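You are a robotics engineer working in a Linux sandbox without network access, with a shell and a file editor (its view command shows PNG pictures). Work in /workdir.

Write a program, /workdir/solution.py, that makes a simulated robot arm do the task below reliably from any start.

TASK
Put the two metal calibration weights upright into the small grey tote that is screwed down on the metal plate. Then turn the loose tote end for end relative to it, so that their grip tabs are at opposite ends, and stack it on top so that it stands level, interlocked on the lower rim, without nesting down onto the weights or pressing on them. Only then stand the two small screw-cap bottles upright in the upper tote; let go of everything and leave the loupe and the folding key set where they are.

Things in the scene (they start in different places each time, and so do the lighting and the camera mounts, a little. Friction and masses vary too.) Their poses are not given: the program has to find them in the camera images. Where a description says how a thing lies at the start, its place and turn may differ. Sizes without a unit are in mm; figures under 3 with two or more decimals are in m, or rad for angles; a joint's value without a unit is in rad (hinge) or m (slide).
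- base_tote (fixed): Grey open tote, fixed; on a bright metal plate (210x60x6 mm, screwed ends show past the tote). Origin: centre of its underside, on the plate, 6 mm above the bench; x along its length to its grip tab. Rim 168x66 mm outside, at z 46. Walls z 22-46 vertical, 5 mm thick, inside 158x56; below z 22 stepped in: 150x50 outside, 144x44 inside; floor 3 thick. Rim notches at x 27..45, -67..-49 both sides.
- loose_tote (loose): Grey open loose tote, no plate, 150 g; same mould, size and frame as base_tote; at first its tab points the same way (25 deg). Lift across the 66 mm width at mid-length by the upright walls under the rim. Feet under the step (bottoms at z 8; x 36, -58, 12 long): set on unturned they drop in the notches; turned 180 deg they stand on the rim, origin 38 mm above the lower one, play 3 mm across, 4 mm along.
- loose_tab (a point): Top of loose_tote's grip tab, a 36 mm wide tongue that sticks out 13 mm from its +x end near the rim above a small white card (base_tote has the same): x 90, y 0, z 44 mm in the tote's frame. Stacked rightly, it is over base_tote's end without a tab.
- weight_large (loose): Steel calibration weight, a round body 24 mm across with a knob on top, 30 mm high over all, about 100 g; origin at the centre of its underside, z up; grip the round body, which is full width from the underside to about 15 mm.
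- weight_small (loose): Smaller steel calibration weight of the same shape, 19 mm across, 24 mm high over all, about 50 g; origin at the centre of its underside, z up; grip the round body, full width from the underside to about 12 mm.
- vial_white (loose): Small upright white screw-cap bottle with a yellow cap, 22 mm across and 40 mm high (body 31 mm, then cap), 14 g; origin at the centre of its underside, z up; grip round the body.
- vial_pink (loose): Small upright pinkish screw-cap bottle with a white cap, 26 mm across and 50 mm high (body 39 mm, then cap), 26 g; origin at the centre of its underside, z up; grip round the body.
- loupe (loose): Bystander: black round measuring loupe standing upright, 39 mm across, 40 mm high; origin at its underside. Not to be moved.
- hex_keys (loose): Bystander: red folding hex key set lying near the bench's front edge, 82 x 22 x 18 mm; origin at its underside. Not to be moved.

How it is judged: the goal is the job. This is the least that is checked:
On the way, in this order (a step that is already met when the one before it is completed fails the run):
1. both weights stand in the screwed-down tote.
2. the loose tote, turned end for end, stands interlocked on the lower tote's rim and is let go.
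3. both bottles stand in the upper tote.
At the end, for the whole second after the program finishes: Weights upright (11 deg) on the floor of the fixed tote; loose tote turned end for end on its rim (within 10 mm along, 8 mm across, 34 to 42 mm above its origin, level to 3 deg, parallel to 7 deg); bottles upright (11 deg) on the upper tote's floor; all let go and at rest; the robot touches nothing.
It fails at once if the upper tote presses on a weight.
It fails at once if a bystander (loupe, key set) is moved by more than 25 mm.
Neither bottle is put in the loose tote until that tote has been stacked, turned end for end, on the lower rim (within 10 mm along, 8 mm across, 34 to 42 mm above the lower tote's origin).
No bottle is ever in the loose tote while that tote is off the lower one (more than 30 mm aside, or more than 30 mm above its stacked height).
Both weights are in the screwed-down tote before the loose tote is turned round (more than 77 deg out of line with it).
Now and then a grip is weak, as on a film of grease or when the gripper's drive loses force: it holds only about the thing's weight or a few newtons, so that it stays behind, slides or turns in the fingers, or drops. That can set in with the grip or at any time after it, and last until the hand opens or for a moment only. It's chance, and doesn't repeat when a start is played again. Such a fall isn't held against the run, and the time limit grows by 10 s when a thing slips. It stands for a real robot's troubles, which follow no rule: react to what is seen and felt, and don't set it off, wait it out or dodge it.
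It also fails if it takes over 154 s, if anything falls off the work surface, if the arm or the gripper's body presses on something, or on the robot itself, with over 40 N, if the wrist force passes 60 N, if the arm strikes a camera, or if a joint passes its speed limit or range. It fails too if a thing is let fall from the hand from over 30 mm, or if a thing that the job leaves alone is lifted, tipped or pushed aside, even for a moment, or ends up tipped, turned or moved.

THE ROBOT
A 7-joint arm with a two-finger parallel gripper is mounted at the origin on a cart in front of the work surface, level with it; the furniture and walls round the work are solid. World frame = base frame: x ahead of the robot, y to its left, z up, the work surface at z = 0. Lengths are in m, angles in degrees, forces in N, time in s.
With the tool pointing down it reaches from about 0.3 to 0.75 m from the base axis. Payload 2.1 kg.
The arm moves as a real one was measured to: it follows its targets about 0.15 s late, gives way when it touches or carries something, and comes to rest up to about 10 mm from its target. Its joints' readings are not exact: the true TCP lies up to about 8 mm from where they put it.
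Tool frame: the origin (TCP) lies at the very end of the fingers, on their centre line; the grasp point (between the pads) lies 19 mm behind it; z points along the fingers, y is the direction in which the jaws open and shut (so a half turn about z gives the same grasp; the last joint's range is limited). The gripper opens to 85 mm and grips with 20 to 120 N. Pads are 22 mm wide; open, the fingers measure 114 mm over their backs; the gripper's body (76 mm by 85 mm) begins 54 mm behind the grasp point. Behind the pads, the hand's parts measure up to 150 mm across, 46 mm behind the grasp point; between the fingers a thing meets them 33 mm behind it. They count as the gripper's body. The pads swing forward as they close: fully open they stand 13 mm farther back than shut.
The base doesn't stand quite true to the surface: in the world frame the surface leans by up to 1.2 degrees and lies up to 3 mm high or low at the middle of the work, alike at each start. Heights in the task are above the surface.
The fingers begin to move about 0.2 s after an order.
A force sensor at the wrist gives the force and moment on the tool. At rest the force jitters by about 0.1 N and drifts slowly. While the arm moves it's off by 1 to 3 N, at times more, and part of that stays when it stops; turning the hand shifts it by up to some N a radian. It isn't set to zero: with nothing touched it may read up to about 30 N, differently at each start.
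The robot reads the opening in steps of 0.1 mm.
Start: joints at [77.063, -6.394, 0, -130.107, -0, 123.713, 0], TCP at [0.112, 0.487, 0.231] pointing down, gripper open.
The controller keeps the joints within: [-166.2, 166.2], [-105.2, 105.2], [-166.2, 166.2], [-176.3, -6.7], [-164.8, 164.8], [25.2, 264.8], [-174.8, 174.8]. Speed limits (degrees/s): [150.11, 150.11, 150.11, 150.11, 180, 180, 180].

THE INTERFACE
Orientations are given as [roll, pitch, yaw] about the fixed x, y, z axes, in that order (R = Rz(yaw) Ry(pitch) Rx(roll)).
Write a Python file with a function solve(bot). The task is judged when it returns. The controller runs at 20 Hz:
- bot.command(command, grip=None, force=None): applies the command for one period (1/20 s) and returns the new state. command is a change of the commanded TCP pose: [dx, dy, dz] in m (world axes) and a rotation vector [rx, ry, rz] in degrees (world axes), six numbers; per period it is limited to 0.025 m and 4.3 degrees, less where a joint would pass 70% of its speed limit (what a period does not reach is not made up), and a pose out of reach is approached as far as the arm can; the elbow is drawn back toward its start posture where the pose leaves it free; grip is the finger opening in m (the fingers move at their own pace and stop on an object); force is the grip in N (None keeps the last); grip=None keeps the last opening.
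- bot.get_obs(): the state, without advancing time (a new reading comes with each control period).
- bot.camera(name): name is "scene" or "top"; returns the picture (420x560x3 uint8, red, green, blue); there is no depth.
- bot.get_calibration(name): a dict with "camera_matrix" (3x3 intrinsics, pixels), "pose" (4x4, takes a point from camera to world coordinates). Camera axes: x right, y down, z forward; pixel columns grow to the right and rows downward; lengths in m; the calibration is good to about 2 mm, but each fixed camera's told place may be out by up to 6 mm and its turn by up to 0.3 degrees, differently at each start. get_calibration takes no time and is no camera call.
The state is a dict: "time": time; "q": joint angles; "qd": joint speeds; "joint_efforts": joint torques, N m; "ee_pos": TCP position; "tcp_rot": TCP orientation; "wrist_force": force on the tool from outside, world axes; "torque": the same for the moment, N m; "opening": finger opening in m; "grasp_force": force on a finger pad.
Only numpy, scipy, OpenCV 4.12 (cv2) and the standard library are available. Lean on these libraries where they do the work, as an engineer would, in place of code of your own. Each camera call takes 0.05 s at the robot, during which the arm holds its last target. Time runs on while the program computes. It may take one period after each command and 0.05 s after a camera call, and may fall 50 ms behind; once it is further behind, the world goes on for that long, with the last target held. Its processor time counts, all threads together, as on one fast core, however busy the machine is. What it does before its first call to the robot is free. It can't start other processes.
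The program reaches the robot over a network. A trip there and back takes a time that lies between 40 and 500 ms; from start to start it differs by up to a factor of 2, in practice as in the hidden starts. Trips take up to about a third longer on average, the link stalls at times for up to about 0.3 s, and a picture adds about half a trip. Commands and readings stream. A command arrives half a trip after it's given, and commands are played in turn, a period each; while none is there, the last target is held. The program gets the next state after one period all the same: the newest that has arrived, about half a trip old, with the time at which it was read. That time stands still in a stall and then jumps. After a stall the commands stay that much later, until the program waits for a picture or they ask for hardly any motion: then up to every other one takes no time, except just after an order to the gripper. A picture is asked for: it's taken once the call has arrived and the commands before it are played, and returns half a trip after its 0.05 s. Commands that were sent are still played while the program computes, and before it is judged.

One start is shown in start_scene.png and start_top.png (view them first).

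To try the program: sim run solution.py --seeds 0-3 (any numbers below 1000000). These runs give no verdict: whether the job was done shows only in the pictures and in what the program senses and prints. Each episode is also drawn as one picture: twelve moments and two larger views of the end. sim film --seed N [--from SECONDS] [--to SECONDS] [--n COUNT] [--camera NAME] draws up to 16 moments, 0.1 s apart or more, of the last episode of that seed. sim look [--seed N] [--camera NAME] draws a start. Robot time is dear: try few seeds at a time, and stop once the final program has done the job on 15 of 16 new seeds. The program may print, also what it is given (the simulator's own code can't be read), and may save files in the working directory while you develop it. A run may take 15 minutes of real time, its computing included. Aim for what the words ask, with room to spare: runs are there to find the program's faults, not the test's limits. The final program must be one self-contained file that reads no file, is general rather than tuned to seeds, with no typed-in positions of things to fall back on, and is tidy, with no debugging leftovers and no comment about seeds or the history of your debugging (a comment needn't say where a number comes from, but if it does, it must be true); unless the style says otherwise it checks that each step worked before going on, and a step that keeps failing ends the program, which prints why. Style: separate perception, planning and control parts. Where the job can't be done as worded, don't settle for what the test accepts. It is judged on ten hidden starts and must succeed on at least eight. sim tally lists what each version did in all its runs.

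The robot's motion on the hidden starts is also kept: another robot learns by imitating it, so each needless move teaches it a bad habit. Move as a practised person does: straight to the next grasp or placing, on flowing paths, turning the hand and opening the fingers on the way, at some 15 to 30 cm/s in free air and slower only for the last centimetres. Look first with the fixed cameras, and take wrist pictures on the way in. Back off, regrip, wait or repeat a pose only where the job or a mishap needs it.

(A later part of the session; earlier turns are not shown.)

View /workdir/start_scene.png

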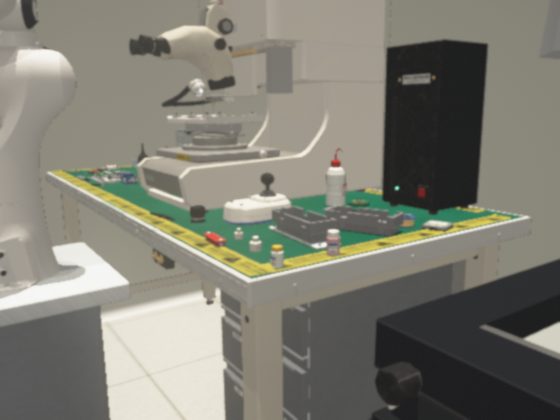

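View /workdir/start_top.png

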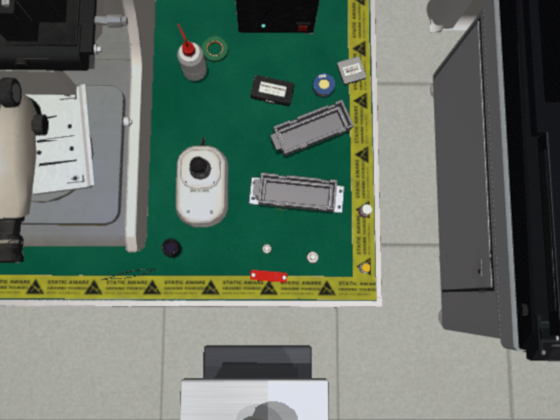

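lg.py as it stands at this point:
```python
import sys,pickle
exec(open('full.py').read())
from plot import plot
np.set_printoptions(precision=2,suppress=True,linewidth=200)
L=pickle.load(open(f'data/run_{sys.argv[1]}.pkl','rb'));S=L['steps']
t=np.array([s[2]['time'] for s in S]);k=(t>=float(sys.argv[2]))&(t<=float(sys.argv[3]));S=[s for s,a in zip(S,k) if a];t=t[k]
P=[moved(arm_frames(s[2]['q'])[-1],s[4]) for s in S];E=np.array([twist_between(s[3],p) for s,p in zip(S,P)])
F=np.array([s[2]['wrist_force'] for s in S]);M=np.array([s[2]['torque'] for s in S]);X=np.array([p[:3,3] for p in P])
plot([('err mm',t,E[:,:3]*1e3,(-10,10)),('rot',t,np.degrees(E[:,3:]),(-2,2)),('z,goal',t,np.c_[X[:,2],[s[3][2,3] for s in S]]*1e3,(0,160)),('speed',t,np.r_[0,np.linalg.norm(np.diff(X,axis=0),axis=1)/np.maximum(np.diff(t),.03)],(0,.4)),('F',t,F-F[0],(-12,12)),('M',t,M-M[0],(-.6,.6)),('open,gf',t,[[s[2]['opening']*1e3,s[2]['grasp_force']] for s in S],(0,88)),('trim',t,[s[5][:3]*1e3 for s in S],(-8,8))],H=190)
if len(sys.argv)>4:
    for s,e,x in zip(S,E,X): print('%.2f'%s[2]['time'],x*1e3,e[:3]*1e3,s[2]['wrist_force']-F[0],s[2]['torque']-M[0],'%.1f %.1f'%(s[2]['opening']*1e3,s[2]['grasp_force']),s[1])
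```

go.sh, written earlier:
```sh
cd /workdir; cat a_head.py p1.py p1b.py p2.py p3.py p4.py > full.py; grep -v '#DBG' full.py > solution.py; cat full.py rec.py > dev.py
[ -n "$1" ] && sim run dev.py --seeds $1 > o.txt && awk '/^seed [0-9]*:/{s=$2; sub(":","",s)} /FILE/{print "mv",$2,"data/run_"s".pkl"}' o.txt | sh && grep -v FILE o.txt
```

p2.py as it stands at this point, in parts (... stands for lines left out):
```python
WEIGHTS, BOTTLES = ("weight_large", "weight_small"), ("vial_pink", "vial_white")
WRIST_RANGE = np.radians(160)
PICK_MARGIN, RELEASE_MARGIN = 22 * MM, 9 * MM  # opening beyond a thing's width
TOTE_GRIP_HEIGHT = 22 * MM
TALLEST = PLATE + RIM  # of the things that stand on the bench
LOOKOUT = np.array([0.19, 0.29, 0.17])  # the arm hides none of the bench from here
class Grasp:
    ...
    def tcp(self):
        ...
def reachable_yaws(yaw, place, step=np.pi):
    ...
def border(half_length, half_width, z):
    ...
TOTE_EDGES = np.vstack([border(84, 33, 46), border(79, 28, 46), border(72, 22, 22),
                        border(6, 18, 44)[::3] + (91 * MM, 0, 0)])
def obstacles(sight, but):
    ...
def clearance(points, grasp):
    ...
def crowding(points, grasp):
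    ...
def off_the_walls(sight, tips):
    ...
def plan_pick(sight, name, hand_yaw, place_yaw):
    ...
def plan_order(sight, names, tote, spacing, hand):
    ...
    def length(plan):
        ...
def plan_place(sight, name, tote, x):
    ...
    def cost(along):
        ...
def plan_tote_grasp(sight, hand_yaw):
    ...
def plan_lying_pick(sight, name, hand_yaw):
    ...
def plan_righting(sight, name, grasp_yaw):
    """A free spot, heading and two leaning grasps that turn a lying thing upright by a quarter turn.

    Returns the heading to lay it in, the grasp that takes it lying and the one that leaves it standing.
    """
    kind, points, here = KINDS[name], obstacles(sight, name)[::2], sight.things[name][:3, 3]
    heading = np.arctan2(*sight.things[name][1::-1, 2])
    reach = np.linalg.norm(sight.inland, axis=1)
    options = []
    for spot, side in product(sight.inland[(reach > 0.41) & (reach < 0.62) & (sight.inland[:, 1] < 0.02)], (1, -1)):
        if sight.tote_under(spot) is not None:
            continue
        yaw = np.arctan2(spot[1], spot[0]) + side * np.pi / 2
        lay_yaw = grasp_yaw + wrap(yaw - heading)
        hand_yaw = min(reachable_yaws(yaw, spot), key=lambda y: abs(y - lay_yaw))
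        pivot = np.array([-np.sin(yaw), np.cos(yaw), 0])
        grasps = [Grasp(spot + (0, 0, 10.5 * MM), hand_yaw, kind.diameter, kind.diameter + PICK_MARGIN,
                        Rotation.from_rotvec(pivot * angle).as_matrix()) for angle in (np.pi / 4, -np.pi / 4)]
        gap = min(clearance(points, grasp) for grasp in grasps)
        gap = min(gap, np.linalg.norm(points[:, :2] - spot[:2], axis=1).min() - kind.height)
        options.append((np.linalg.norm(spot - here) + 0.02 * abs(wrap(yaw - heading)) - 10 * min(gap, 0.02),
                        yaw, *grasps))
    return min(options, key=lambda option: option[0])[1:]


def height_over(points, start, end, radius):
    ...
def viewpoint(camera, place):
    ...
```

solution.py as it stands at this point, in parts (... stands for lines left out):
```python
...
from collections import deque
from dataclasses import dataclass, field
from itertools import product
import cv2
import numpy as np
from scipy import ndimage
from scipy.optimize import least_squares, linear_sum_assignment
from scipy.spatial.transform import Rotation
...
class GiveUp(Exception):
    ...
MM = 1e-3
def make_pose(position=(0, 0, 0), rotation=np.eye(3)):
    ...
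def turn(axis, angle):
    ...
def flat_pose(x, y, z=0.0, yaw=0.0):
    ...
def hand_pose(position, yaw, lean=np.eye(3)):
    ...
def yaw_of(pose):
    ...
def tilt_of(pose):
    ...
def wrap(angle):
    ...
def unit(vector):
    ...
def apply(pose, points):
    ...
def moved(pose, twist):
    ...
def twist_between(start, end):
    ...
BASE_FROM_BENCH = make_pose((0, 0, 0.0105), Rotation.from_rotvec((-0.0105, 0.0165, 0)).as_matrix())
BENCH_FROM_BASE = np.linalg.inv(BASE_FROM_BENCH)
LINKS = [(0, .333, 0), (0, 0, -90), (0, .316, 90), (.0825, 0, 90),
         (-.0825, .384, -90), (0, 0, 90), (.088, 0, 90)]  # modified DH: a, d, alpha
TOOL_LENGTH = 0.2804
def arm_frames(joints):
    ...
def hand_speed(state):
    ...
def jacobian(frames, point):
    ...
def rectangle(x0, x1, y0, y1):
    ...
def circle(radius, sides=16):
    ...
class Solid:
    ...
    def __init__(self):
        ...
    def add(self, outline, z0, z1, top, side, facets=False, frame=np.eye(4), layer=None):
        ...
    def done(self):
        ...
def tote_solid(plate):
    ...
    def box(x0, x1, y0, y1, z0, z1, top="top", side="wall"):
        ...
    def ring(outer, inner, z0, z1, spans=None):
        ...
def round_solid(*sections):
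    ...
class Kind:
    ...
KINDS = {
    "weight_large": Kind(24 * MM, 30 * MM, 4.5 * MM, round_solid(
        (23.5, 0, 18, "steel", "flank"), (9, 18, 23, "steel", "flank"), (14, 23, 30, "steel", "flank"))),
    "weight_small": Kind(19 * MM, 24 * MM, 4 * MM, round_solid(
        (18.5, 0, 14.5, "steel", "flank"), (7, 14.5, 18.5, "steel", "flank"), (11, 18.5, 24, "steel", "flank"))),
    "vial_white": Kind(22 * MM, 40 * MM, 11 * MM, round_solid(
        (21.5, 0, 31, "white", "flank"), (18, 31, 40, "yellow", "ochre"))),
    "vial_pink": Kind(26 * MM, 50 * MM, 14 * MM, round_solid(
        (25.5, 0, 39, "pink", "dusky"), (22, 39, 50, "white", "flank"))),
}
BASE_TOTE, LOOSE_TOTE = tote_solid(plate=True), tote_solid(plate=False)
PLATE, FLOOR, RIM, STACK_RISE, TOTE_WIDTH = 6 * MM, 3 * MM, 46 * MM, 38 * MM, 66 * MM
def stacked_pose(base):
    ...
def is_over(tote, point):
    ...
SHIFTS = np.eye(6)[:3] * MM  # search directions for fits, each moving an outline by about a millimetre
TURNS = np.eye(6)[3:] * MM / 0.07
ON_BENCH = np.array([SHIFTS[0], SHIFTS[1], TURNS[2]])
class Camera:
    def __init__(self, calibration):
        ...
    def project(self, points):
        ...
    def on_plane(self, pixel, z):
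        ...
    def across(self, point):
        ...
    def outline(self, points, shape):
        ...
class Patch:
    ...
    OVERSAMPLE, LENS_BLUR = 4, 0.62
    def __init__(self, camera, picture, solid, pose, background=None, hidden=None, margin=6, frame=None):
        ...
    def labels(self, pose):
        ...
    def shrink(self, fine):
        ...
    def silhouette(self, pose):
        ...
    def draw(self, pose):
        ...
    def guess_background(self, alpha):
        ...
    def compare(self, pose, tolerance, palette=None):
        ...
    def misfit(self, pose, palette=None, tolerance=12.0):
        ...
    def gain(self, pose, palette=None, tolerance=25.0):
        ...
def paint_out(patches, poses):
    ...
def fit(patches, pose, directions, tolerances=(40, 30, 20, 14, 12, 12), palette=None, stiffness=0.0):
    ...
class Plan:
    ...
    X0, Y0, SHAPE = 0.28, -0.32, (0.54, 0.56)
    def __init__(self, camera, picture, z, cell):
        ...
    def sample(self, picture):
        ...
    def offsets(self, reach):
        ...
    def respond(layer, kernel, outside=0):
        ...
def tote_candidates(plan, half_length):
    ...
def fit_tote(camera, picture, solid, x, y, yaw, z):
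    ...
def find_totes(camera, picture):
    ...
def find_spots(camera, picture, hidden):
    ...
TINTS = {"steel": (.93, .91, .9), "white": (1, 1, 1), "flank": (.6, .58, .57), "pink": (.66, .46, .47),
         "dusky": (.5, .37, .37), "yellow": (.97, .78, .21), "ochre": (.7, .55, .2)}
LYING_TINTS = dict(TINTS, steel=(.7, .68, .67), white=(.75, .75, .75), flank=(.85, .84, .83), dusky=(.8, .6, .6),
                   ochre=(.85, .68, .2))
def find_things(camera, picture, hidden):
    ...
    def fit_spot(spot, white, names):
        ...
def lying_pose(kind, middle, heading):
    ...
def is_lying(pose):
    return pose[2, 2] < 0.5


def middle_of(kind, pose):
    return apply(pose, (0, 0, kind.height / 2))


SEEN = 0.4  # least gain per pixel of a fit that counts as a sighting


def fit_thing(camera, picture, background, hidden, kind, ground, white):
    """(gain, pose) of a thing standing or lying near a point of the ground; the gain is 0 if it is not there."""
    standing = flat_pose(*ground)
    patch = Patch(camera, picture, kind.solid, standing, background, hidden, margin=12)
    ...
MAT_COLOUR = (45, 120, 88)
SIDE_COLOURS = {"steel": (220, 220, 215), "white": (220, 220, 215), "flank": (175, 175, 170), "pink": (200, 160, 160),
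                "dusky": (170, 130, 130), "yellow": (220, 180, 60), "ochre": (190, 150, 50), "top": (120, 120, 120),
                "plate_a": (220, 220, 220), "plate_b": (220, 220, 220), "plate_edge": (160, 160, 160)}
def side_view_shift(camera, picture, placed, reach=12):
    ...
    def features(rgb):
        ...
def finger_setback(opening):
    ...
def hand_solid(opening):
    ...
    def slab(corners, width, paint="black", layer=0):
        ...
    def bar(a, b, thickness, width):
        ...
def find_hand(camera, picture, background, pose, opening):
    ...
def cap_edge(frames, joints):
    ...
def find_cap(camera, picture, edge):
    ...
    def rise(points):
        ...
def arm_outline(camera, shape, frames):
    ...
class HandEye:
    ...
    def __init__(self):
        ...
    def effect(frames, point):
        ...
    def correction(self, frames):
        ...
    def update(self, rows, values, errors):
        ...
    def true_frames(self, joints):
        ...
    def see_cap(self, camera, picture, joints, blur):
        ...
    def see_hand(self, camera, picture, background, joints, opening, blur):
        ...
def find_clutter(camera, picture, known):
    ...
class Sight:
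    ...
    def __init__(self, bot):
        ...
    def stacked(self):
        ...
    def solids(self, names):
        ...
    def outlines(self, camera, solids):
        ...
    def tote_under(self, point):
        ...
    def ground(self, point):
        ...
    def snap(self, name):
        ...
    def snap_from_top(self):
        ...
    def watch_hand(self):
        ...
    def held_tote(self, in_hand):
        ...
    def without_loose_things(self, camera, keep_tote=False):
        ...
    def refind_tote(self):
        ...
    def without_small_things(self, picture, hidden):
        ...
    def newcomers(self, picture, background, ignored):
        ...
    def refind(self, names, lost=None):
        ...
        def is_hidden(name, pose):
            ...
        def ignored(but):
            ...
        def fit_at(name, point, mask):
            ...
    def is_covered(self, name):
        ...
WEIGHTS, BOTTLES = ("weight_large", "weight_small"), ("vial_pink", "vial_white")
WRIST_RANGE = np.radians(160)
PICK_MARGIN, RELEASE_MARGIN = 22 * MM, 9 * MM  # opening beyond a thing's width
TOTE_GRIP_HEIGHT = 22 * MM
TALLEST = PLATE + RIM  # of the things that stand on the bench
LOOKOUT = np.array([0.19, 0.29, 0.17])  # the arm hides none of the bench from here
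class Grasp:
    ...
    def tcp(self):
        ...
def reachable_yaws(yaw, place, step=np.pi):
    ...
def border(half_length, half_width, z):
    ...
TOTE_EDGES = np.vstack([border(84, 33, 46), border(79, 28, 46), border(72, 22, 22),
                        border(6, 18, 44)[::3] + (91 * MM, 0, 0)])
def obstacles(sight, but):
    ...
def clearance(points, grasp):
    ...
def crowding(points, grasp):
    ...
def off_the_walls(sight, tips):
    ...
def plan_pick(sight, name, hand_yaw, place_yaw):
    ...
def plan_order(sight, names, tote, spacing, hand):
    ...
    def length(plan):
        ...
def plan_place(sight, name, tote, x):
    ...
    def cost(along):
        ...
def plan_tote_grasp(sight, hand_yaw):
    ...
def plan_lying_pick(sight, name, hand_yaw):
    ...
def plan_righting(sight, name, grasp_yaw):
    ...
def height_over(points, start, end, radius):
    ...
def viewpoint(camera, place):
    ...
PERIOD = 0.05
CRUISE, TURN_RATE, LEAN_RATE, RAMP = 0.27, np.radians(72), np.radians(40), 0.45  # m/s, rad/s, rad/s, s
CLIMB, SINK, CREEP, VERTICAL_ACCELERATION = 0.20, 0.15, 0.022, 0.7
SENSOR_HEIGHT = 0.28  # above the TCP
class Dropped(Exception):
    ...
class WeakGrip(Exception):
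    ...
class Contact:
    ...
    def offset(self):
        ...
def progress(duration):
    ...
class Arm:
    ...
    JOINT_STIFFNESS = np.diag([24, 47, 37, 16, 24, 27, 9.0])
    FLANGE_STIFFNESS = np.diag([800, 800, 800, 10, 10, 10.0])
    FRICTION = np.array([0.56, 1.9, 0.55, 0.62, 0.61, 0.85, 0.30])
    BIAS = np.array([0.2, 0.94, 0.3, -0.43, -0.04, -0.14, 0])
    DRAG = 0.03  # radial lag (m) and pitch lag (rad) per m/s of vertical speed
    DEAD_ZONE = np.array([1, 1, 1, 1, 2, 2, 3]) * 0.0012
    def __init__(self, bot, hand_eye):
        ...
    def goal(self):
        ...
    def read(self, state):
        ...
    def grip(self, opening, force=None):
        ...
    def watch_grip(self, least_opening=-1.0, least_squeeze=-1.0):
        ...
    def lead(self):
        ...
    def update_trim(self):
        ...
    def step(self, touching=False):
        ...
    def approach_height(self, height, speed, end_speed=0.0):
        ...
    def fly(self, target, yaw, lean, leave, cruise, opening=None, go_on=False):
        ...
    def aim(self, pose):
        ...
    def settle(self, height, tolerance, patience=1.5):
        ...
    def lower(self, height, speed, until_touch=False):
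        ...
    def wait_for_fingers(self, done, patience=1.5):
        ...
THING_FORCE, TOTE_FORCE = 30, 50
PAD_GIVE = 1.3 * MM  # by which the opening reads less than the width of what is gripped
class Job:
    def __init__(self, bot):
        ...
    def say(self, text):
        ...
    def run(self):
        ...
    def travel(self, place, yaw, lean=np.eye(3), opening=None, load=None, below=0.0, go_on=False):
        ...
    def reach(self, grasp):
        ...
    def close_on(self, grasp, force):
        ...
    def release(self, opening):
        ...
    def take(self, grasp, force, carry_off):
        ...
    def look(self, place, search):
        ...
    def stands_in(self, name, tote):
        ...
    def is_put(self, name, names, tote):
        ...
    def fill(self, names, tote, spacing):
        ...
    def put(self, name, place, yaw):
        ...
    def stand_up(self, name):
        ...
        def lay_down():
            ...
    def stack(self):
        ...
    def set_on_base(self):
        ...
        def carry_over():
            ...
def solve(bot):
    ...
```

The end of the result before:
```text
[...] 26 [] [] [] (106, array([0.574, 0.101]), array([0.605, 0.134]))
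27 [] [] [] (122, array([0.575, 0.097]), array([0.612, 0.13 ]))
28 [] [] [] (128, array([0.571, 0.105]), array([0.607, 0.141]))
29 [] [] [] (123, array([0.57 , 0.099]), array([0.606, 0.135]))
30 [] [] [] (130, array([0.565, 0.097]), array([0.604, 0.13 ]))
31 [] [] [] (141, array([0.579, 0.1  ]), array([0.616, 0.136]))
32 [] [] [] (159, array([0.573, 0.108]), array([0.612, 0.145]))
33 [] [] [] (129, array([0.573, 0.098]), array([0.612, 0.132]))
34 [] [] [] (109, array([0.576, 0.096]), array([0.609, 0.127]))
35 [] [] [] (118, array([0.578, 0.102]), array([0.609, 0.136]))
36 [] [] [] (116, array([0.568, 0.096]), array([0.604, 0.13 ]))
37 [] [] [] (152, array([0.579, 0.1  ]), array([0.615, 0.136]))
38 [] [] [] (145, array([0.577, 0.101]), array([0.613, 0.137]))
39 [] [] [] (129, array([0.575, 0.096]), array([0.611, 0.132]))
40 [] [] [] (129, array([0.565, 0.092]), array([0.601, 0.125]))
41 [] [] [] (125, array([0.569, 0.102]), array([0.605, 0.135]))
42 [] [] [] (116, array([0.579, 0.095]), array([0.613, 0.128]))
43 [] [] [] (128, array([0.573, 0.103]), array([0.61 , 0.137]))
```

```bash
cd /workdir && export OPENBLAS_NUM_THREADS=1; sed -i 's/obstacles(sight, name)\[::2\]/obstacles(sight, name)[::3]/' p2.py; bash go.sh; python3 - <<'E'
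import pickle,time,numpy as np
import solution as N
class B:
    def __init__(s,d): s.d=d
    def camera(s,n): return s.d[n]
    def get_calibration(s,n): return s.d[n+'_cal']
for sd in range(0,44,2):
    S=N.Sight(B(pickle.load(open(f'data/{sd+1}.pkl','rb'))))
    S.things['weight_small']=N.lying_pose(N.KINDS['weight_small'],(.54,.05,0),2.8);t=time.time()
    h,a,b=N.plan_righting(S,'weight_small',1.2);P=N.obstacles(S,'weight_small');print(sd+1,round(time.time()-t,2),round(h,2),a.tips,round(N.clearance(P,a),3),round(N.clearance(P,b),3))
E
```

```text
1 0.42 1.59 [0.415  0.01   0.0105] 0.004 -0.003
3 0.64 1.28 [ 0.415  -0.125   0.0105] 0.022 0.028
5 0.61 -1.95 [ 0.43   -0.17    0.0105] 0.011 0.01
7 0.43 -2.03 [ 0.4    -0.2     0.0105] 0.031 0.021
9 0.42 1.59 [0.52   0.01   0.0105] -0.008 -0.013
11 0.42 1.26 [ 0.535  -0.17    0.0105] 0.006 0.005
13 0.5 1.56 [ 0.505  -0.005   0.0105] 0.002 -0.003
15 0.62 1.32 [ 0.43   -0.11    0.0105] 0.016 0.017
17 0.61 1.53 [ 0.445  -0.02    0.0105] 0.015 0.01
19 0.64 1.56 [ 0.505  -0.005   0.0105] -0.002 -0.004
21 0.57 1.59 [0.52   0.01   0.0105] -0.003 -0.008
23 0.62 1.59 [0.445  0.01   0.0105] -0.001 -0.002
25 0.65 1.56 [ 0.415  -0.005   0.0105] 0.01 0.012
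27 0.59 1.59 [0.52   0.01   0.0105] -0.013 -0.013
29 0.61 1.46 [ 0.43   -0.05    0.0105] 0.007 0.003
31 0.56 1.59 [0.415  0.01   0.0105] 0.008 0.007
33 0.64 1.56 [ 0.505  -0.005   0.0105] -0.003 -0.006
35 0.72 1.56 [ 0.505  -0.005   0.0105] 0.0 0.001
37 0.42 1.59 [0.52   0.01   0.0105] -0.009 -0.013
39 0.41 1.59 [0.505  0.01   0.0105] -0.006 -0.012
41 0.47 1.56 [ 0.415  -0.005   0.0105] 0.012 -0.004
43 0.44 1.59 [0.445  0.01   0.0105] -0.001 -0.004
```

```bash
cd /workdir && export OPENBLAS_NUM_THREADS=1; python3 - <<'E'
s=open('p2.py').read()
a=s.index("    options = []\n    for spot, side");b=s.index("        lay_yaw")
s=s[:a]+"""    roomy = (reach > 0.41) & (reach < 0.62) & (sight.inland[:, 1] < 0.02)  # the leaning wrist swings wide to the left
    spots = [spot for spot in sight.inland[roomy] if sight.tote_under(spot) is None
             and np.linalg.norm(points[:, :2] - spot[:2], axis=1).min() > kind.height]
    if not spots:
        raise GiveUp(f"there is no room to stand {name} up")
    options = []
    for spot, bearing in product(spots, np.radians([-120, -90, -60, 60, 90, 120])):
        yaw = np.arctan2(spot[1], spot[0]) + bearing
"""+s[b:]
open('p2.py','w').write(s)
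E
bash go.sh; python3 - <<'E'
import pickle,time,numpy as np
import solution as N
class B:
    def __init__(s,d): s.d=d
    def camera(s,n): return s.d[n]
    def get_calibration(s,n): return s.d[n+'_cal']
for sd in range(0,44,2):
    S=N.Sight(B(pickle.load(open(f'data/{sd+1}.pkl','rb'))))
    for n in('weight_small','vial_pink'):
        old=dict(S.things)
        if n=='vial_pink':
            S.loose=N.stacked_pose(S.base)
            for w in N.WEIGHTS:S.things[w]=S.base
        S.things[n]=N.lying_pose(N.KINDS[n],(.54,.05,0),2.8);t=time.time()
        h,a,b=N.plan_righting(S,n,1.2);P=N.obstacles(S,n);print(sd+1,round(time.time()-t,2),round(h,2),a.tips[:2],round(N.clearance(P,a),3),round(N.clearance(P,b),3),end=' | ')
        S.things=old
    print()
E
bash go.sh 19 | grep -v -e surprise -e ' at \[' -e printed -e '   fit'
```

```text
1 0.46 1.74 [ 0.415 -0.155] 0.007 0.013 | 1 0.2 1.69 [ 0.4  -0.17] 0.014 0.031 | 
3 0.89 -2.36 [ 0.4  -0.11] 0.029 0.024 | 3 0.62 1.49 [ 0.445 -0.035] 0.019 0.027 | 
5 0.8 1.77 [ 0.46  -0.155] 0.009 0.014 | 5 1.4 1.9 [ 0.49  -0.095] 0.023 0.026 | 
7 0.9 -2.5 [ 0.4  -0.17] 0.037 0.021 | 7 1.54 1.86 [ 0.52  -0.125] 0.017 0.071 | 
9 0.68 2.09 [ 0.58  -0.005] -0.01 -0.005 | 9 1.82 2.0 [ 0.52 -0.05] 0.019 0.021 | 
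11 0.72 2.09 [ 0.55  -0.005] -0.006 -0.001 | 11 0.46 -2.37 [ 0.595 -0.17 ] 0.033 0.02 | 
13 0.75 1.56 [ 0.505 -0.005] 0.002 -0.003 | 13 1.12 2.08 [ 0.445 -0.005] 0.014 0.019 | 
15 0.73 1.8 [ 0.415 -0.125] 0.022 0.021 | 15 0.68 1.49 [ 0.445 -0.035] 0.019 0.026 | 
17 0.48 1.53 [ 0.445 -0.02 ] 0.015 0.01 | 17 0.34 1.53 [ 0.445 -0.02 ] 0.015 0.009 | 
19 0.66 2.08 [ 0.52  -0.005] -0.002 -0.001 | 19 1.16 2.0 [ 0.505 -0.05 ] 0.018 0.019 | 
21 0.67 1.59 [0.52 0.01] -0.003 -0.008 | 21 0.39 1.76 [ 0.4  -0.14] 0.025 0.028 | 
23 0.75 1.59 [0.445 0.01 ] -0.001 -0.002 | 23 0.4 1.72 [ 0.4   -0.155] 0.024 0.025 | 
25 0.87 1.56 [ 0.415 -0.005] 0.01 0.012 | 25 0.38 1.56 [ 0.415 -0.005] 0.01 0.015 | 
27 0.88 2.09 [ 0.565 -0.005] -0.008 0.001 | 27 1.26 1.97 [ 0.505 -0.065] 0.019 0.022 | 
29 0.71 2.12 [0.43 0.01] 0.005 0.004 | 29 0.32 1.71 [ 0.385 -0.155] 0.043 0.026 | 
31 1.11 2.12 [0.415 0.01 ] 0.007 0.01 | 31 1.9 1.94 [ 0.505 -0.08 ] 0.023 0.023 | 
33 0.99 2.11 [0.535 0.01 ] -0.015 -0.013 | 33 1.74 2.02 [ 0.46  -0.035] 0.015 0.017 | 
35 0.83 1.56 [ 0.505 -0.005] 0.0 0.001 | 35 1.34 1.95 [ 0.46  -0.065] 0.023 0.026 | 
37 1.22 -2.13 [ 0.61 -0.02] 0.002 -0.004 | 37 1.79 1.96 [ 0.475 -0.065] 0.022 0.02 | 
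39 0.63 -2.18 [ 0.595 -0.05 ] 0.004 -0.001 | 39 1.21 2.12 [0.43 0.01] 0.021 0.015 | 
41 0.77 2.09 [ 0.565 -0.005] -0.009 -0.007 | 41 0.26 1.49 [ 0.415 -0.035] -0.0 0.001 | 
43 0.76 1.65 [ 0.415 -0.2  ] 0.016 0.015 | 43 0.37 1.52 [ 0.415 -0.02 ] 0.019 0.02 | 
seed 19: ran (72.47 s, 3.38 s of it while the program computed)
  peaks (forces smoothed over 0.04 s; joint_speed as a share of its limit): {'wrist_N': 10.2, 'joint_speed': 0.48}
    6.1 grip 0.0172 30 [ 1.2  0.5 -1.1]
    INJECT (0, 'mid') 6.7
      7.4 s  weight_small has left the fingers
      refind vial_pink 355 [ 0.464 -0.018  0.   ] [0. 0. 1.]
      refind vial_white 234 [ 0.432 -0.076  0.   ] [0. 0. 1.]
      refind weight_large 184 [ 0.366 -0.218  0.   ] [0. 0. 1.]
      refind weight_small 0 [0.43  0.061 0.   ] [0. 0. 1.]
      refind weight_small 191 [0.565 0.054 0.01 ] [-0.97 -0.26  0.  ]
      9.7 s  weight_small lies on its side: standing it up
    13.8 grip 0.0234 29 [ 0.5 -0.1 -1.7]
    21.8 grip 0.0178 28 [ 1.2  0.3 -2.3]
      refind vial_pink 358 [ 0.465 -0.02   0.   ] [0. 0. 1.]
      refind vial_white 234 [ 0.431 -0.076  0.   ] [0. 0. 1.]
      refind weight_large 184 [ 0.366 -0.218  0.   ] [0. 0. 1.]
      refind weight_small 187 [ 0.524 -0.005  0.   ] [0. 0. 1.]
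      refind weight_small 188 [ 0.524 -0.005  0.   ] [0. 0. 1.]
    32.0 grip 0.0173 29 [ 0.4 -0.7 -1.6]
    34.6 put -2.1 [-0.4 -0.3 -2.1]
     35.0 s  weight_small set down and felt on the floor
      refind vial_pink 359 [ 0.465 -0.02   0.   ] [0. 0. 1.]
      refind vial_white 232 [ 0.432 -0.076  0.   ] [0. 0. 1.]
      refind weight_large 182 [ 0.366 -0.218  0.   ] [0. 0. 1.]
      refind weight_small 74 [ 0.686 -0.028  0.009] [0. 0. 1.]
      refind weight_small 74 [ 0.686 -0.027  0.009] [0. 0. 1.]
    40.8 grip 0.0225 29 [ 1.7 -0.  -1.4]
    44.1 put -2.3 [-0.3  0.5 -2.3]
     44.5 s  weight_large set down and felt on the floor
    47.4 grip 0.0652 59 [ 2.8 -0.  -0.5]
    held [5.4 0.5 0.2] [0. 0. 0. 0. 0. 0.]
    share [3.8 0.7]
    51.0 stack -1.1 [ 0.6  0.4 -1.1  1.4 -1.7  1.1] [-23.  24.   0.]
     51.4 s  tote stacked and felt to be seated
    54.9 grip 0.0206 30 [ 1.4 -0.4 -0.4]
    58.2 put -inf [-0.3  0.1 -8.2]
     58.7 s  vial_white set down, but not as expected
      refind vial_pink 360 [ 0.465 -0.02   0.   ] [0. 0. 1.]
      refind vial_white 90 [ 0.68  -0.083  0.047] [0. 0. 1.]
      refind vial_white 0 [ 0.654 -0.147  0.011] [ 1.   -0.05  0.  ]
      refind vial_white 0 [ 0.599 -0.213  0.   ] [0. 0. 1.]
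    64.9 grip 0.0249 30 [ 0.1 -0.6 -2.4]
    67.9 put -3.4 [ 0.1 -0.1 -3.3]
     68.3 s  vial_pink set down and felt on the floor
      refind vial_pink 228 [ 0.687 -0.025  0.047] [0. 0. 1.]
      refind vial_white 61 [ 0.68  -0.083  0.047] [0. 0. 1.]
       tote 2538 [ 0.7  2.7 -1.5 -0.8 -1.3  9.5]
       tote -2504 [-114.3  182.4  -44.     0.     0.  1283.3]
     70.0 s  done: the stack and both bottles are seen in place
seed 19 drawn, picture: /workdir/pics/film_71_19.png
1 run
```

```bash
cd /workdir && export OPENBLAS_NUM_THREADS=1; python3 lg.py 19 56.9 58.9 1; grep -B1 -A1 surprise o.txt | grep -v refind | head -70
```

```text
56.96 [680.33 -81.88 114.42] [-0.1   1.47 32.11] [0. 0. 0.] [0. 0. 0.] 21.4 7.1 {}
57.01 [679.59 -81.86 106.94] [-0.84  1.48 28.64] [ 0.36  0.44 -0.21] [ 0.01  0.03 -0.01] 21.4 7.1 {}
57.05 [678.52 -81.75 100.94] [-1.91  1.59 26.63] [-0.98  1.6  -0.56] [ 0.01  0.09 -0.01] 21.4 7.1 {}
57.11 [678.33 -81.6   93.6 ] [-2.1   1.74 23.29] [-0.13  0.14 -1.53] [ 0.02  0.1  -0.02] 21.4 7.1 {}
57.16 [679.28 -81.77  88.81] [-1.15  1.57 22.39] [ 0.02 -0.25 -1.18] [ 0.02  0.05 -0.01] 21.4 7.1 {}
57.21 [680.38 -82.08  85.  ] [-0.05  1.26 21.36] [-0.39 -0.66 -0.41] [ 0.02  0.04 -0.02] 21.4 7.1 {}
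57.26 [681.23 -82.35  81.72] [ 0.8   0.99 19.18] [ 0.07 -0.41 -0.25] [ 0.02  0.03 -0.01] 21.4 7.1 {}
57.31 [681.73 -82.58  78.62] [ 1.3   0.77 17.18] [-0.05 -0.32 -0.45] [ 0.02  0.04 -0.02] 21.4 7.1 {}
57.36 [681.77 -82.84  75.31] [ 1.34  0.5  14.97] [-0.03 -0.09 -0.94] [ 0.01  0.04 -0.  ] 21.4 7.1 {}
57.41 [681.51 -83.01  71.66] [ 1.08  0.33 12.42] [ 0.18  0.27 -0.56] [ 0.02  0.06 -0.01] 21.4 7.1 {}
57.46 [681.18 -83.14  67.94] [0.75 0.2  9.8 ] [ 0.11  0.23 -0.6 ] [0.03 0.06 0.  ] 21.4 7.1 {}
57.51 [680.86 -83.17  64.46] [0.42 0.17 7.42] [-0.29  0.15 -0.53] [ 0.01  0.07 -0.01] 21.4 7.1 {}
57.55 [680.65 -83.22  62.11] [0.21 0.13 6.17] [-0.22 -0.07 -1.34] [ 0.01  0.07 -0.02] 21.4 7.1 {}
57.60 [680.49 -83.08  60.12] [0.06 0.26 5.27] [-0.28 -0.23 -0.74] [ 0.03  0.06 -0.01] 21.4 7.1 {}
57.65 [680.48 -83.11  59.02] [0.05 0.23 5.28] [-0.23 -0.15 -0.84] [ 0.02  0.07 -0.02] 21.4 7.1 {}
57.70 [680.53 -83.06  58.48] [0.1  0.29 5.84] [-0.14  0.06 -0.77] [ 0.03  0.06 -0.01] 21.4 7.1 {}
57.76 [680.56 -82.98  58.16] [0.13 0.36 6.62] [-0.09 -0.09 -0.42] [ 0.    0.06 -0.01] 21.4 7.1 {}
57.81 [680.5  -82.94  57.78] [0.07 0.41 7.34] [ 0.03  0.04 -0.35] [ 0.02  0.06 -0.  ] 21.4 7.1 {}
57.86 [680.36 -82.89  57.15] [-0.07  0.46  7.81] [ 0.07 -0.11 -0.45] [ 0.    0.06 -0.  ] 21.4 7.1 {}
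57.90 [680.27 -82.81  56.45] [-0.17  0.53  7.39] [-0.14  0.19  0.53] [ 0.01  0.07 -0.01] 21.4 7.2 {}
57.96 [680.24 -82.76  55.38] [-0.19  0.58  6.32] [0.13 0.23 0.56] [ 0.01  0.07 -0.01] 21.4 7.2 {}
58.01 [680.3  -82.79  54.49] [-0.13  0.56  5.44] [0.11 0.47 0.47] [ 0.02  0.07 -0.02] 21.5 7.1 {}
58.06 [680.26 -82.84  53.45] [-0.17  0.51  4.39] [-0.01 -0.01  0.47] [ 0.04  0.06 -0.01] 21.5 7.1 {}
58.11 [680.27 -82.9   52.39] [-0.16  0.44  3.33] [-0.03  0.1   0.5 ] [ 0.06  0.06 -0.01] 21.5 7.1 {}
58.15 [680.22 -83.    51.45] [-0.21  0.34  2.4 ] [-0.02  0.27  0.49] [ 0.06  0.07 -0.01] 21.5 7.1 {}
58.21 [680.17 -83.11  50.39] [-0.26  0.24  1.34] [-0.08  0.23  0.01] [ 0.06  0.06 -0.02] 21.5 7.1 {}
58.25 [680.12 -83.21  49.86] [-0.31  0.14  0.81] [-0.12  0.1  -0.01] [ 0.06  0.05 -0.01] 21.5 7.1 {}
58.31 [680.12 -83.39  49.6 ] [-0.31 -0.04  0.55] [-0.03 -0.    0.24] [ 0.06  0.08 -0.01] 21.5 7.1 {'grip': 0.031, 'force': None}
58.36 [680.13 -83.56  49.63] [-0.3  -0.22  0.58] [ 0.06  0.16 -0.08] [ 0.04  0.06 -0.01] 21.5 7.0 {}
58.41 [680.09 -83.72  49.58] [-0.34 -0.38  0.52] [ 0.13  0.12 -0.  ] [ 0.04  0.06 -0.01] 21.5 7.0 {}
58.46 [680.12 -83.84  49.61] [-0.31 -0.49  0.56] [ 0.01  0.11 -0.07] [ 0.03  0.08 -0.  ] 21.5 7.0 {}
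58.51 [680.08 -84.01  49.61] [-0.35 -0.66  0.55] [-0.08  0.08 -0.15] [ 0.04  0.06 -0.01] 21.5 7.0 {}
58.56 [680.08 -84.08  49.62] [-0.35 -0.73  0.56] [0.12 0.06 0.04] [ 0.04  0.06 -0.01] 21.5 7.1 {}
58.61 [680.09 -84.1   49.62] [-0.34 -0.76  0.56] [0.01 0.11 0.14] [ 0.05  0.08 -0.02] 21.5 7.1 {}
58.66 [680.07 -84.11  49.59] [-0.36 -0.77  0.54] [ 0.07 -0.01 -0.26] [ 0.03  0.08 -0.01] 23.9 0.0 {}
58.71 [680.01 -84.21  49.53] [-0.42 -0.86  0.48] [ 0.04 -0.01 -0.19] [ 0.02  0.07 -0.01] 30.3 0.0 {}
58.76 [680.02 -84.2   49.51] [-0.41 -0.86 -1.3 ] [ 0.08 -0.08 -0.31] [ 0.04  0.07 -0.01] 31.0 0.0 {}
58.81 [680.   -84.28  49.52] [-0.43 -0.93 -4.79] [ 0.07 -0.14 -0.2 ] [ 0.02  0.07 -0.01] 31.0 0.0 {}
58.86 [680.02 -84.24  49.55] [ -0.41  -0.9  -10.  ] [ 0.09 -0.03 -0.31] [ 0.03  0.06 -0.01] 31.0 0.0 {}
  printed:
      surprise [-6.3 -2.1]
      surprise [-0.7 -1.2 -0.1]
    5.5 at [ 1.   0.7 -0.   4.3 -2.9  1. ]
      surprise [-0.5 -0.4]
      surprise [-0.9 -0.7 -4.7]
    6.1 grip 0.0172 30 [ 1.2  0.5 -1.1]
--
    13.2 at [ 2.   1.1 -1.   6.  -6.1 -2.8]
      surprise [-0.2  1. ]
      surprise [ 0.6  0.9 -1.8]
    13.8 grip 0.0234 29 [ 0.5 -0.1 -1.7]
    21.1 at [ 1.4  1.7  1.7 -1.8 -9.9  4.2]
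      surprise [0.1 0. ]
      surprise [0.6 0.5 0.2]
    21.8 grip 0.0178 28 [ 1.2  0.3 -2.3]
--
    31.4 at [ 1.1  0.7 -0.5 -1.9 -3.6 -0.7]
      surprise [-0.2  0.8]
      surprise [ 0.6 -0.9  9. ]
    32.0 grip 0.0173 29 [ 0.4 -0.7 -1.6]
--
    40.2 at [ 1.8 -1.2  0.9  0.5 -3.8  0.4]
      surprise [-0.7 -1. ]
      surprise [-1.6  0.2  6.2]
    40.8 grip 0.0225 29 [ 1.7 -0.  -1.4]
--
    46.9 at [ 2.6 -0.4  1.   4.4 -6.1 -4.2]
      surprise [-1.   0.5]
      surprise [0.2 1.  2. ]
    47.4 grip 0.0652 59 [ 2.8 -0.  -0.5]
      surprise [-0.5  0.7]
      surprise [1.1 0.2 4.9]
    held [5.4 0.5 0.2] [0. 0. 0. 0. 0. 0.]
--
    54.1 at [ 3.  -0.3  0.8  3.4 -4.7 -1.1]
      surprise [0.1 0.3]
      surprise [ 0.2 -0.7 -2.1]
    54.9 grip 0.0206 30 [ 1.4 -0.4 -0.4]
--
    64.4 at [ 1.1  0.6 -0.  -1.3 -4.2 -0. ]
      surprise [0.4 0.3]
      surprise [ 0.4 -0.8 -1.7]
    64.9 grip 0.0249 30 [ 0.1 -0.6 -2.4]
```

```bash
cd /workdir && sed -i 's/^SEEN = 0.4 /SEEN = 0.3 /' p1.py && echo "{}" > fault.txt && bash go.sh; python3 -m pyflakes solution.py 2>&1 | head; awk 'length>120' solution.py; grep -n -i -e dbg -e seed -e 'print(' -e 'open(' solution.py; wc -l solution.py; python3 - <<'E'
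import ast,re,collections
src=open('solution.py').read();t=ast.parse(src)
w=collections.Counter(re.findall(r'[A-Za-z_]\w*',src))
print([k for k,v in w.items() if v==1 and re.search(r'(def |class |^|self\.)'+k+r'\b *[=(:,]',src,re.M)])
for f in ast.walk(t):
    if isinstance(f,ast.FunctionDef):
        st={n.id for n in ast.walk(f) if isinstance(n,ast.Name) and isinstance(n.ctx,ast.Store)}|{a.arg for a in f.args.args}
        ld={n.id for n in ast.walk(f) if isinstance(n,ast.Name) and isinstance(n.ctx,ast.Load)}
        if st-ld-{'_','self'}: print(f.name,st-ld)
E
sed -n 1,22p solution.py; sed -n '/^# The job/,$p' solution.py
```

```text
1325:        print(f"{self.arm.state['time']:5.1f} s  {text}")
1588:        print(f"Stopped: {reason}")
1588 solution.py
[]
"""Weights into the fixed tote, the loose tote stacked on it end for end, bottles into the upper tote.

Perception fits solid models to the two fixed cameras and keeps the arm's readings
in line with them; planning picks grasps, places and heights; control flies the
hand along those with friction compensation and guarded touch-downs.
"""
from collections import deque
from dataclasses import dataclass, field
from itertools import product

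import cv2
import numpy as np
from scipy import ndimage
from scipy.optimize import least_squares, linear_sum_assignment
from scipy.spatial.transform import Rotation

cv2.setNumThreads(1)


class GiveUp(Exception):
    """The job cannot go on; the message says why."""

# The job
# --------------------------------------------------------------------------

THING_FORCE, TOTE_FORCE = 30, 50
PAD_GIVE = 1.3 * MM  # by which the opening reads less than the width of what is gripped


class Job:
    def __init__(self, bot):
        self.sight = Sight(bot)
        self.arm = Arm(bot, self.sight.hand_eye)
        self.hand_seen = False  # whether the cameras have placed the hand since the last surprise
        self.drawn_back = False  # whether the arm stands clear of the cameras' view
        self.in_hand = np.eye(4)  # the carried tote's pose in the tool frame

    def say(self, text):
        print(f"{self.arm.state['time']:5.1f} s  {text}")

    def run(self):
        sight = self.sight
        self.fill(WEIGHTS, sight.base, 26 * MM)
        self.stack()
        for _ in range(3):
            self.fill(BOTTLES, sight.loose, 29 * MM)
            self.look(sight.loose[:3, 3], lambda: sight.refind(BOTTLES))
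            if all(self.stands_in(name, sight.loose) for name in BOTTLES):
                if not (sight.refind_tote() and sight.stacked):
                    raise GiveUp("the upper tote no longer stands on the lower one's rim")
                self.say("done: the stack and both bottles are seen in place")
                return
        raise GiveUp("the bottles do not stay upright in the upper tote")

    # Moves that all steps share

    def travel(self, place, yaw, lean=np.eye(3), opening=None, load=None, below=0.0, go_on=False):
        """Fly to above a place; a load hangs `below` under the TCP.  Returns the height aimed at."""
        arm, points = self.arm, obstacles(self.sight, load)
        self.drawn_back = False
        radius = 0.11 if load == "loose_tote" else 0.06
        leave, highest, arrive = (height_over(points, a, b, radius) + below for a, b in (
            (arm.position, arm.position), (arm.position, place), (place, place)))
        height = max(arrive + 8 * MM, place[2])
        cruise = max(highest + (0.028 if load else 0.02), height)
        arm.fly(np.r_[place[:2], height], yaw, lean, max(leave, highest - 0.02), cruise, opening, go_on)
        return height

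    def reach(self, grasp):
        """Bring the open hand above a grasp; the first time, stop there to see where it really is."""
        arm = self.arm
        if self.hand_seen:
            self.travel(grasp.tcp, grasp.yaw, grasp.lean, grasp.opening, go_on=True)
            return
        hover = np.r_[grasp.tcp[:2], max(TALLEST + 0.024, grasp.tcp[2] + 0.05)]
        hover[2] = self.travel(hover, grasp.yaw, grasp.lean, grasp.opening)
        for lift in (0, 0.03, 0.06):
            arm.settle(hover[2] + lift, 5 * MM)
            self.hand_seen = self.sight.watch_hand()[0]
            if self.hand_seen:
                arm.read(arm.bot.get_obs())
                if np.linalg.norm(twist_between(arm.pose, arm.goal)[:2]) > 8 * MM:
                    arm.settle(hover[2], 6 * MM)
                return
        raise GiveUp("the cameras do not find the hand")

    def close_on(self, grasp, force):
        """Lower the open hand and close it; returns whether it holds what was expected."""
        arm = self.arm
        touch = arm.lower(grasp.tcp[2], 0.11)
        if touch and touch.height > grasp.tcp[2] + 6 * MM:
            self.say("the fingers met something on the way down")
            self.hand_seen = False
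            return False
        arm.grip(0.0, force)
        arm.step(touching=True)
        self.sight.watch_hand()
        arm.wait_for_fingers(lambda still: still and arm.opening < grasp.opening - 2 * MM)
        if abs(arm.opening + PAD_GIVE - grasp.width) < grasp.tolerance:
            return True
        self.say(f"the fingers closed to {arm.opening / MM:.1f} mm, not {grasp.width / MM:.0f} mm")
        self.release(grasp.opening)
        return False

    def release(self, opening):
        arm, held = self.arm, self.arm.opening
        arm.watch_grip()
        arm.payload = 0.0
        arm.grip(opening)
        arm.wait_for_fingers(lambda still: arm.opening > (held + opening) / 2)

    def take(self, grasp, force, carry_off):
        """Grasp and call carry_off; a grip that goes weak in the lift is set down and taken anew.

        Returns whether the thing was carried off.
        """
        arm = self.arm
        self.reach(grasp)
        for _ in range(3):
            if not self.close_on(grasp, force):
                return False
            arm.watch_grip(arm.opening - 8 * MM if grasp.width == TOTE_WIDTH else 4 * MM, 0.75 * force)
            try:
                carry_off()
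                return True
            except WeakGrip:
                self.say("weak grip: setting it down to grip again")
                arm.lower(grasp.tcp[2] + 3 * MM, 0.05, until_touch=True)
                self.release(grasp.opening)
                arm.settle(max(arm.position[2], grasp.tcp[2]), 3 * MM)
        return False

    def look(self, place, search):
        """Draw back until the cameras see a place; search() returns the names of what it misses."""
        arm = self.arm
        if self.drawn_back and not search():
            return
        for spot in (viewpoint(self.sight.top, place), LOOKOUT):
            yaw = np.clip(arm.yaw, -1.4, 1.9) if spot is LOOKOUT else arm.yaw
            arm.settle(self.travel(spot, yaw), 0.01)
            self.drawn_back = True
            missing = search()
            if not missing:
                return
        raise GiveUp(f"cannot find {' and '.join(missing)}")

    # Weights and bottles

    def stands_in(self, name, tote):
        pose = self.sight.things[name]
        return not is_lying(pose) and is_over(tote, pose[:3, 3]) and abs(pose[2, 3] - tote[2, 3] - FLOOR) < 8 * MM

    def is_put(self, name, names, tote):
        """Whether a thing stands in the tote and leaves room for the other one."""
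        off_centre = abs(apply(np.linalg.inv(tote), self.sight.things[name][:3, 3])[0]) > 12 * MM
        return self.stands_in(name, tote) and (off_centre or all(self.stands_in(n, tote) for n in names))

    def fill(self, names, tote, spacing):
        """Stand two things in a tote, looking afresh whenever a step did not go as it should."""
        sight, arm = self.sight, self.arm
        order = plan_order(sight, names, tote, spacing, arm.position)
        fallen = set()  # touch cannot tell whether these stand, so they are looked at once they are put
        for _ in range(9):
            to_do = [(name, x) for name, x in order if not self.is_put(name, names, tote)]
            if not to_do:
                return
            name, x = to_do[0]
            start = sight.things[name][:3, 3]
            try:
                if is_lying(sight.things[name]):
                    self.stand_up(name)
                elif self.put(name, *plan_place(sight, name, tote, x)) and name not in fallen:
                    continue
            except Dropped:
                self.say(f"{name} has left the fingers")
            in_view = [n for n in sight.things if not sight.is_covered(n)]
            self.look(min(start, arm.position, key=lambda p: p[0]) - (0.03, 0, 0),
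                      lambda: {name} & sight.refind(in_view, lost=name))
            if np.linalg.norm(sight.things[name][:3, 3] - start) > 10 * MM:
                fallen.add(name)
        raise GiveUp(f"{name} could not be stood in its tote")

    def put(self, name, place, yaw):
        """Carry a standing thing to its place; returns whether touch confirms that it stands there."""
        sight, arm, kind = self.sight, self.arm, KINDS[name]
        start, grasp = sight.things[name][:3, 3], plan_pick(sight, name, arm.yaw, yaw)
        below = grasp.tcp[2] - start[2]
        if not self.take(grasp, THING_FORCE, lambda: self.travel(place, yaw, load=name, below=below, go_on=True)):
            return False
        by_its_top = arm.opening < kind.diameter - 3.5 * MM
        touch = arm.lower(place[2] + below, 0.03 if by_its_top else 0.08, until_touch=True)
        excess = touch.height - place[2] - below if touch else -np.inf
        if excess > kind.height - kind.grip_height + 2 * MM:
            self.say(f"{name} met something above the floor: taking it back")
            place, self.hand_seen = start, False
            self.travel(place, grasp.yaw, load=name, below=kind.height, go_on=True)
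            arm.lower(place[2] + below, 0.03, until_touch=True)
        self.release(kind.diameter + RELEASE_MARGIN)
        sight.things[name] = flat_pose(*place)
        felt = abs(excess) < 4 * MM and not by_its_top
        self.say(f"{name} set down" + (" and felt on the floor" if felt else ", but not as expected"))
        return felt

    def stand_up(self, name):
        """Lay a fallen thing on a free spot, take it with the hand leaning and lean over to stand it up."""
        sight, arm, kind = self.sight, self.arm, KINDS[name]
        self.say(f"{name} lies on its side: standing it up")
        pose = sight.things[name]
        grasp = plan_lying_pick(sight, name, arm.yaw)
        heading, lying, standing = plan_righting(sight, name, grasp.yaw)
        held_at = max(6 * MM, kind.grip_height + 2 * MM)  # from the underside, in the leaning grasps
        middle = lying.tips * (1, 1, 0) + turn("z", heading)[:, 0] * (kind.height / 2 - held_at)

        def lay_down():
            axis = np.arctan2(pose[1, 2], pose[0, 2]) - grasp.yaw
            endwise = arm.opening > kind.diameter + 1.5 * MM
            options = np.array([-0.5, 0.5] if endwise else [0, 1]) * np.pi
            axis = min(options, key=lambda option: abs(wrap(option - axis)))
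            yaw = min(reachable_yaws(heading - axis, middle, 2 * np.pi), default=None, key=lambda y: abs(y - arm.yaw))
            if yaw is None:
                yaw = np.clip(wrap(heading - axis), *(np.arctan2(middle[1], middle[0]) + (-WRIST_RANGE, WRIST_RANGE)))
            place = middle - turn("z", heading)[:, 0] * (0 if endwise else 0.1 * kind.height)
            self.travel(place, yaw, load=name, below=5 * MM, go_on=True)

        if not self.take(grasp, THING_FORCE, lay_down):
            return
        arm.lower(4 * MM, 0.08, until_touch=True)
        self.release(arm.opening + PICK_MARGIN)
        sight.things[name] = lying_pose(kind, middle, heading)
        if not self.take(lying, THING_FORCE, lambda: arm.fly(
                standing.tcp + (0, 0, 0.03), standing.yaw, standing.lean, 0.03, 0.045, go_on=True)):
            sight.inland = sight.inland[np.linalg.norm(sight.inland - middle, axis=1) > 0.05]
            return
        arm.lower(max(held_at, 8 * MM), 0.05, until_touch=True)
        self.release(lying.opening)
        sight.things[name] = flat_pose(*standing.tips[:2])

    # The loose tote

    def stack(self):
        sight, arm = self.sight, self.arm
        for _ in range(4):
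            try:
                if self.set_on_base():
                    return
            except Dropped:
                self.say("the tote has left the fingers")
                sight.loose = arm.pose @ self.in_hand
            self.look(min(sight.loose[:3, 3], sight.base[:3, 3], key=lambda p: p[0]) - (0.07, 0, 0),
                      lambda: [] if sight.refind_tote() else ["the loose tote"])
            sight.refind(BOTTLES)
            if sight.stacked:
                self.say("the tote is seen standing on the rim")
                sight.loose = flat_pose(*sight.loose[:2, 3], PLATE + STACK_RISE, yaw_of(sight.loose))
                return
            if tilt_of(sight.loose) > np.radians(30):
                raise GiveUp("the loose tote has fallen over")
        raise GiveUp("the loose tote could not be stacked")

    def set_on_base(self):
        """Stack the loose tote end for end; returns whether touch confirms that it is seated."""
        sight, arm = self.sight, self.arm
        grasp, end_yaw = plan_tote_grasp(sight, arm.yaw)
        stack = stacked_pose(sight.base)
        self.in_hand = np.linalg.inv(hand_pose(grasp.tcp, grasp.yaw, grasp.lean)) @ sight.loose

        def carry_over():
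            self.in_hand[:3, 3] = apply(np.linalg.inv(arm.pose), sight.loose[:3, 3]) * (1, 0, 1)
            hover = (stack @ np.linalg.inv(self.in_hand))[:3, 3] + (0, 0, 0.022)
            arm.payload = 1.5
            arm.settle(self.travel(hover, end_yaw, load="loose_tote", below=self.in_hand[2, 3]), 3 * MM)

        if not self.take(grasp, TOTE_FORCE, carry_over):
            return False
        self.in_hand = sight.held_tote(self.in_hand)
        hand = stack @ np.linalg.inv(self.in_hand)
        arm.aim(hand)
        if np.linalg.norm(twist_between(arm.pose, arm.goal) * (1, 1, 0, 0.2, 0.2, 0.2)) > 5 * MM:
            arm.settle(hand[2, 3] + 13 * MM, 1.2 * MM)
        for tries_left in reversed(range(5)):
            touch = arm.lower(hand[2, 3], CREEP, until_touch=True)
            excess = touch.height - hand[2, 3] if touch else -np.inf
            if excess < 4 * MM or not tries_left:
                break
            self.say("the tote caught on the rim: shifting away from the contact")
            along, across, _ = touch.offset() @ stack[:3, :3]
            shift = -2.2 * MM * np.clip([along / 0.07, across / 0.015, 0], -1, 1)
            hand = moved(hand, np.r_[stack[:3, :3] @ shift, 0, 0, 0])
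            arm.aim(hand)
            arm.settle(touch.height + 8 * MM, 1.2 * MM)
        self.release(TOTE_WIDTH + 14 * MM)
        felt = abs(excess) < 4 * MM
        sight.loose = stack if felt else arm.pose @ self.in_hand
        self.say("tote stacked and felt to be seated" if felt else "tote set down, but not as expected")
        return felt


def solve(bot):
    try:
        Job(bot).run()
    except GiveUp as reason:
        print(f"Stopped: {reason}")
```

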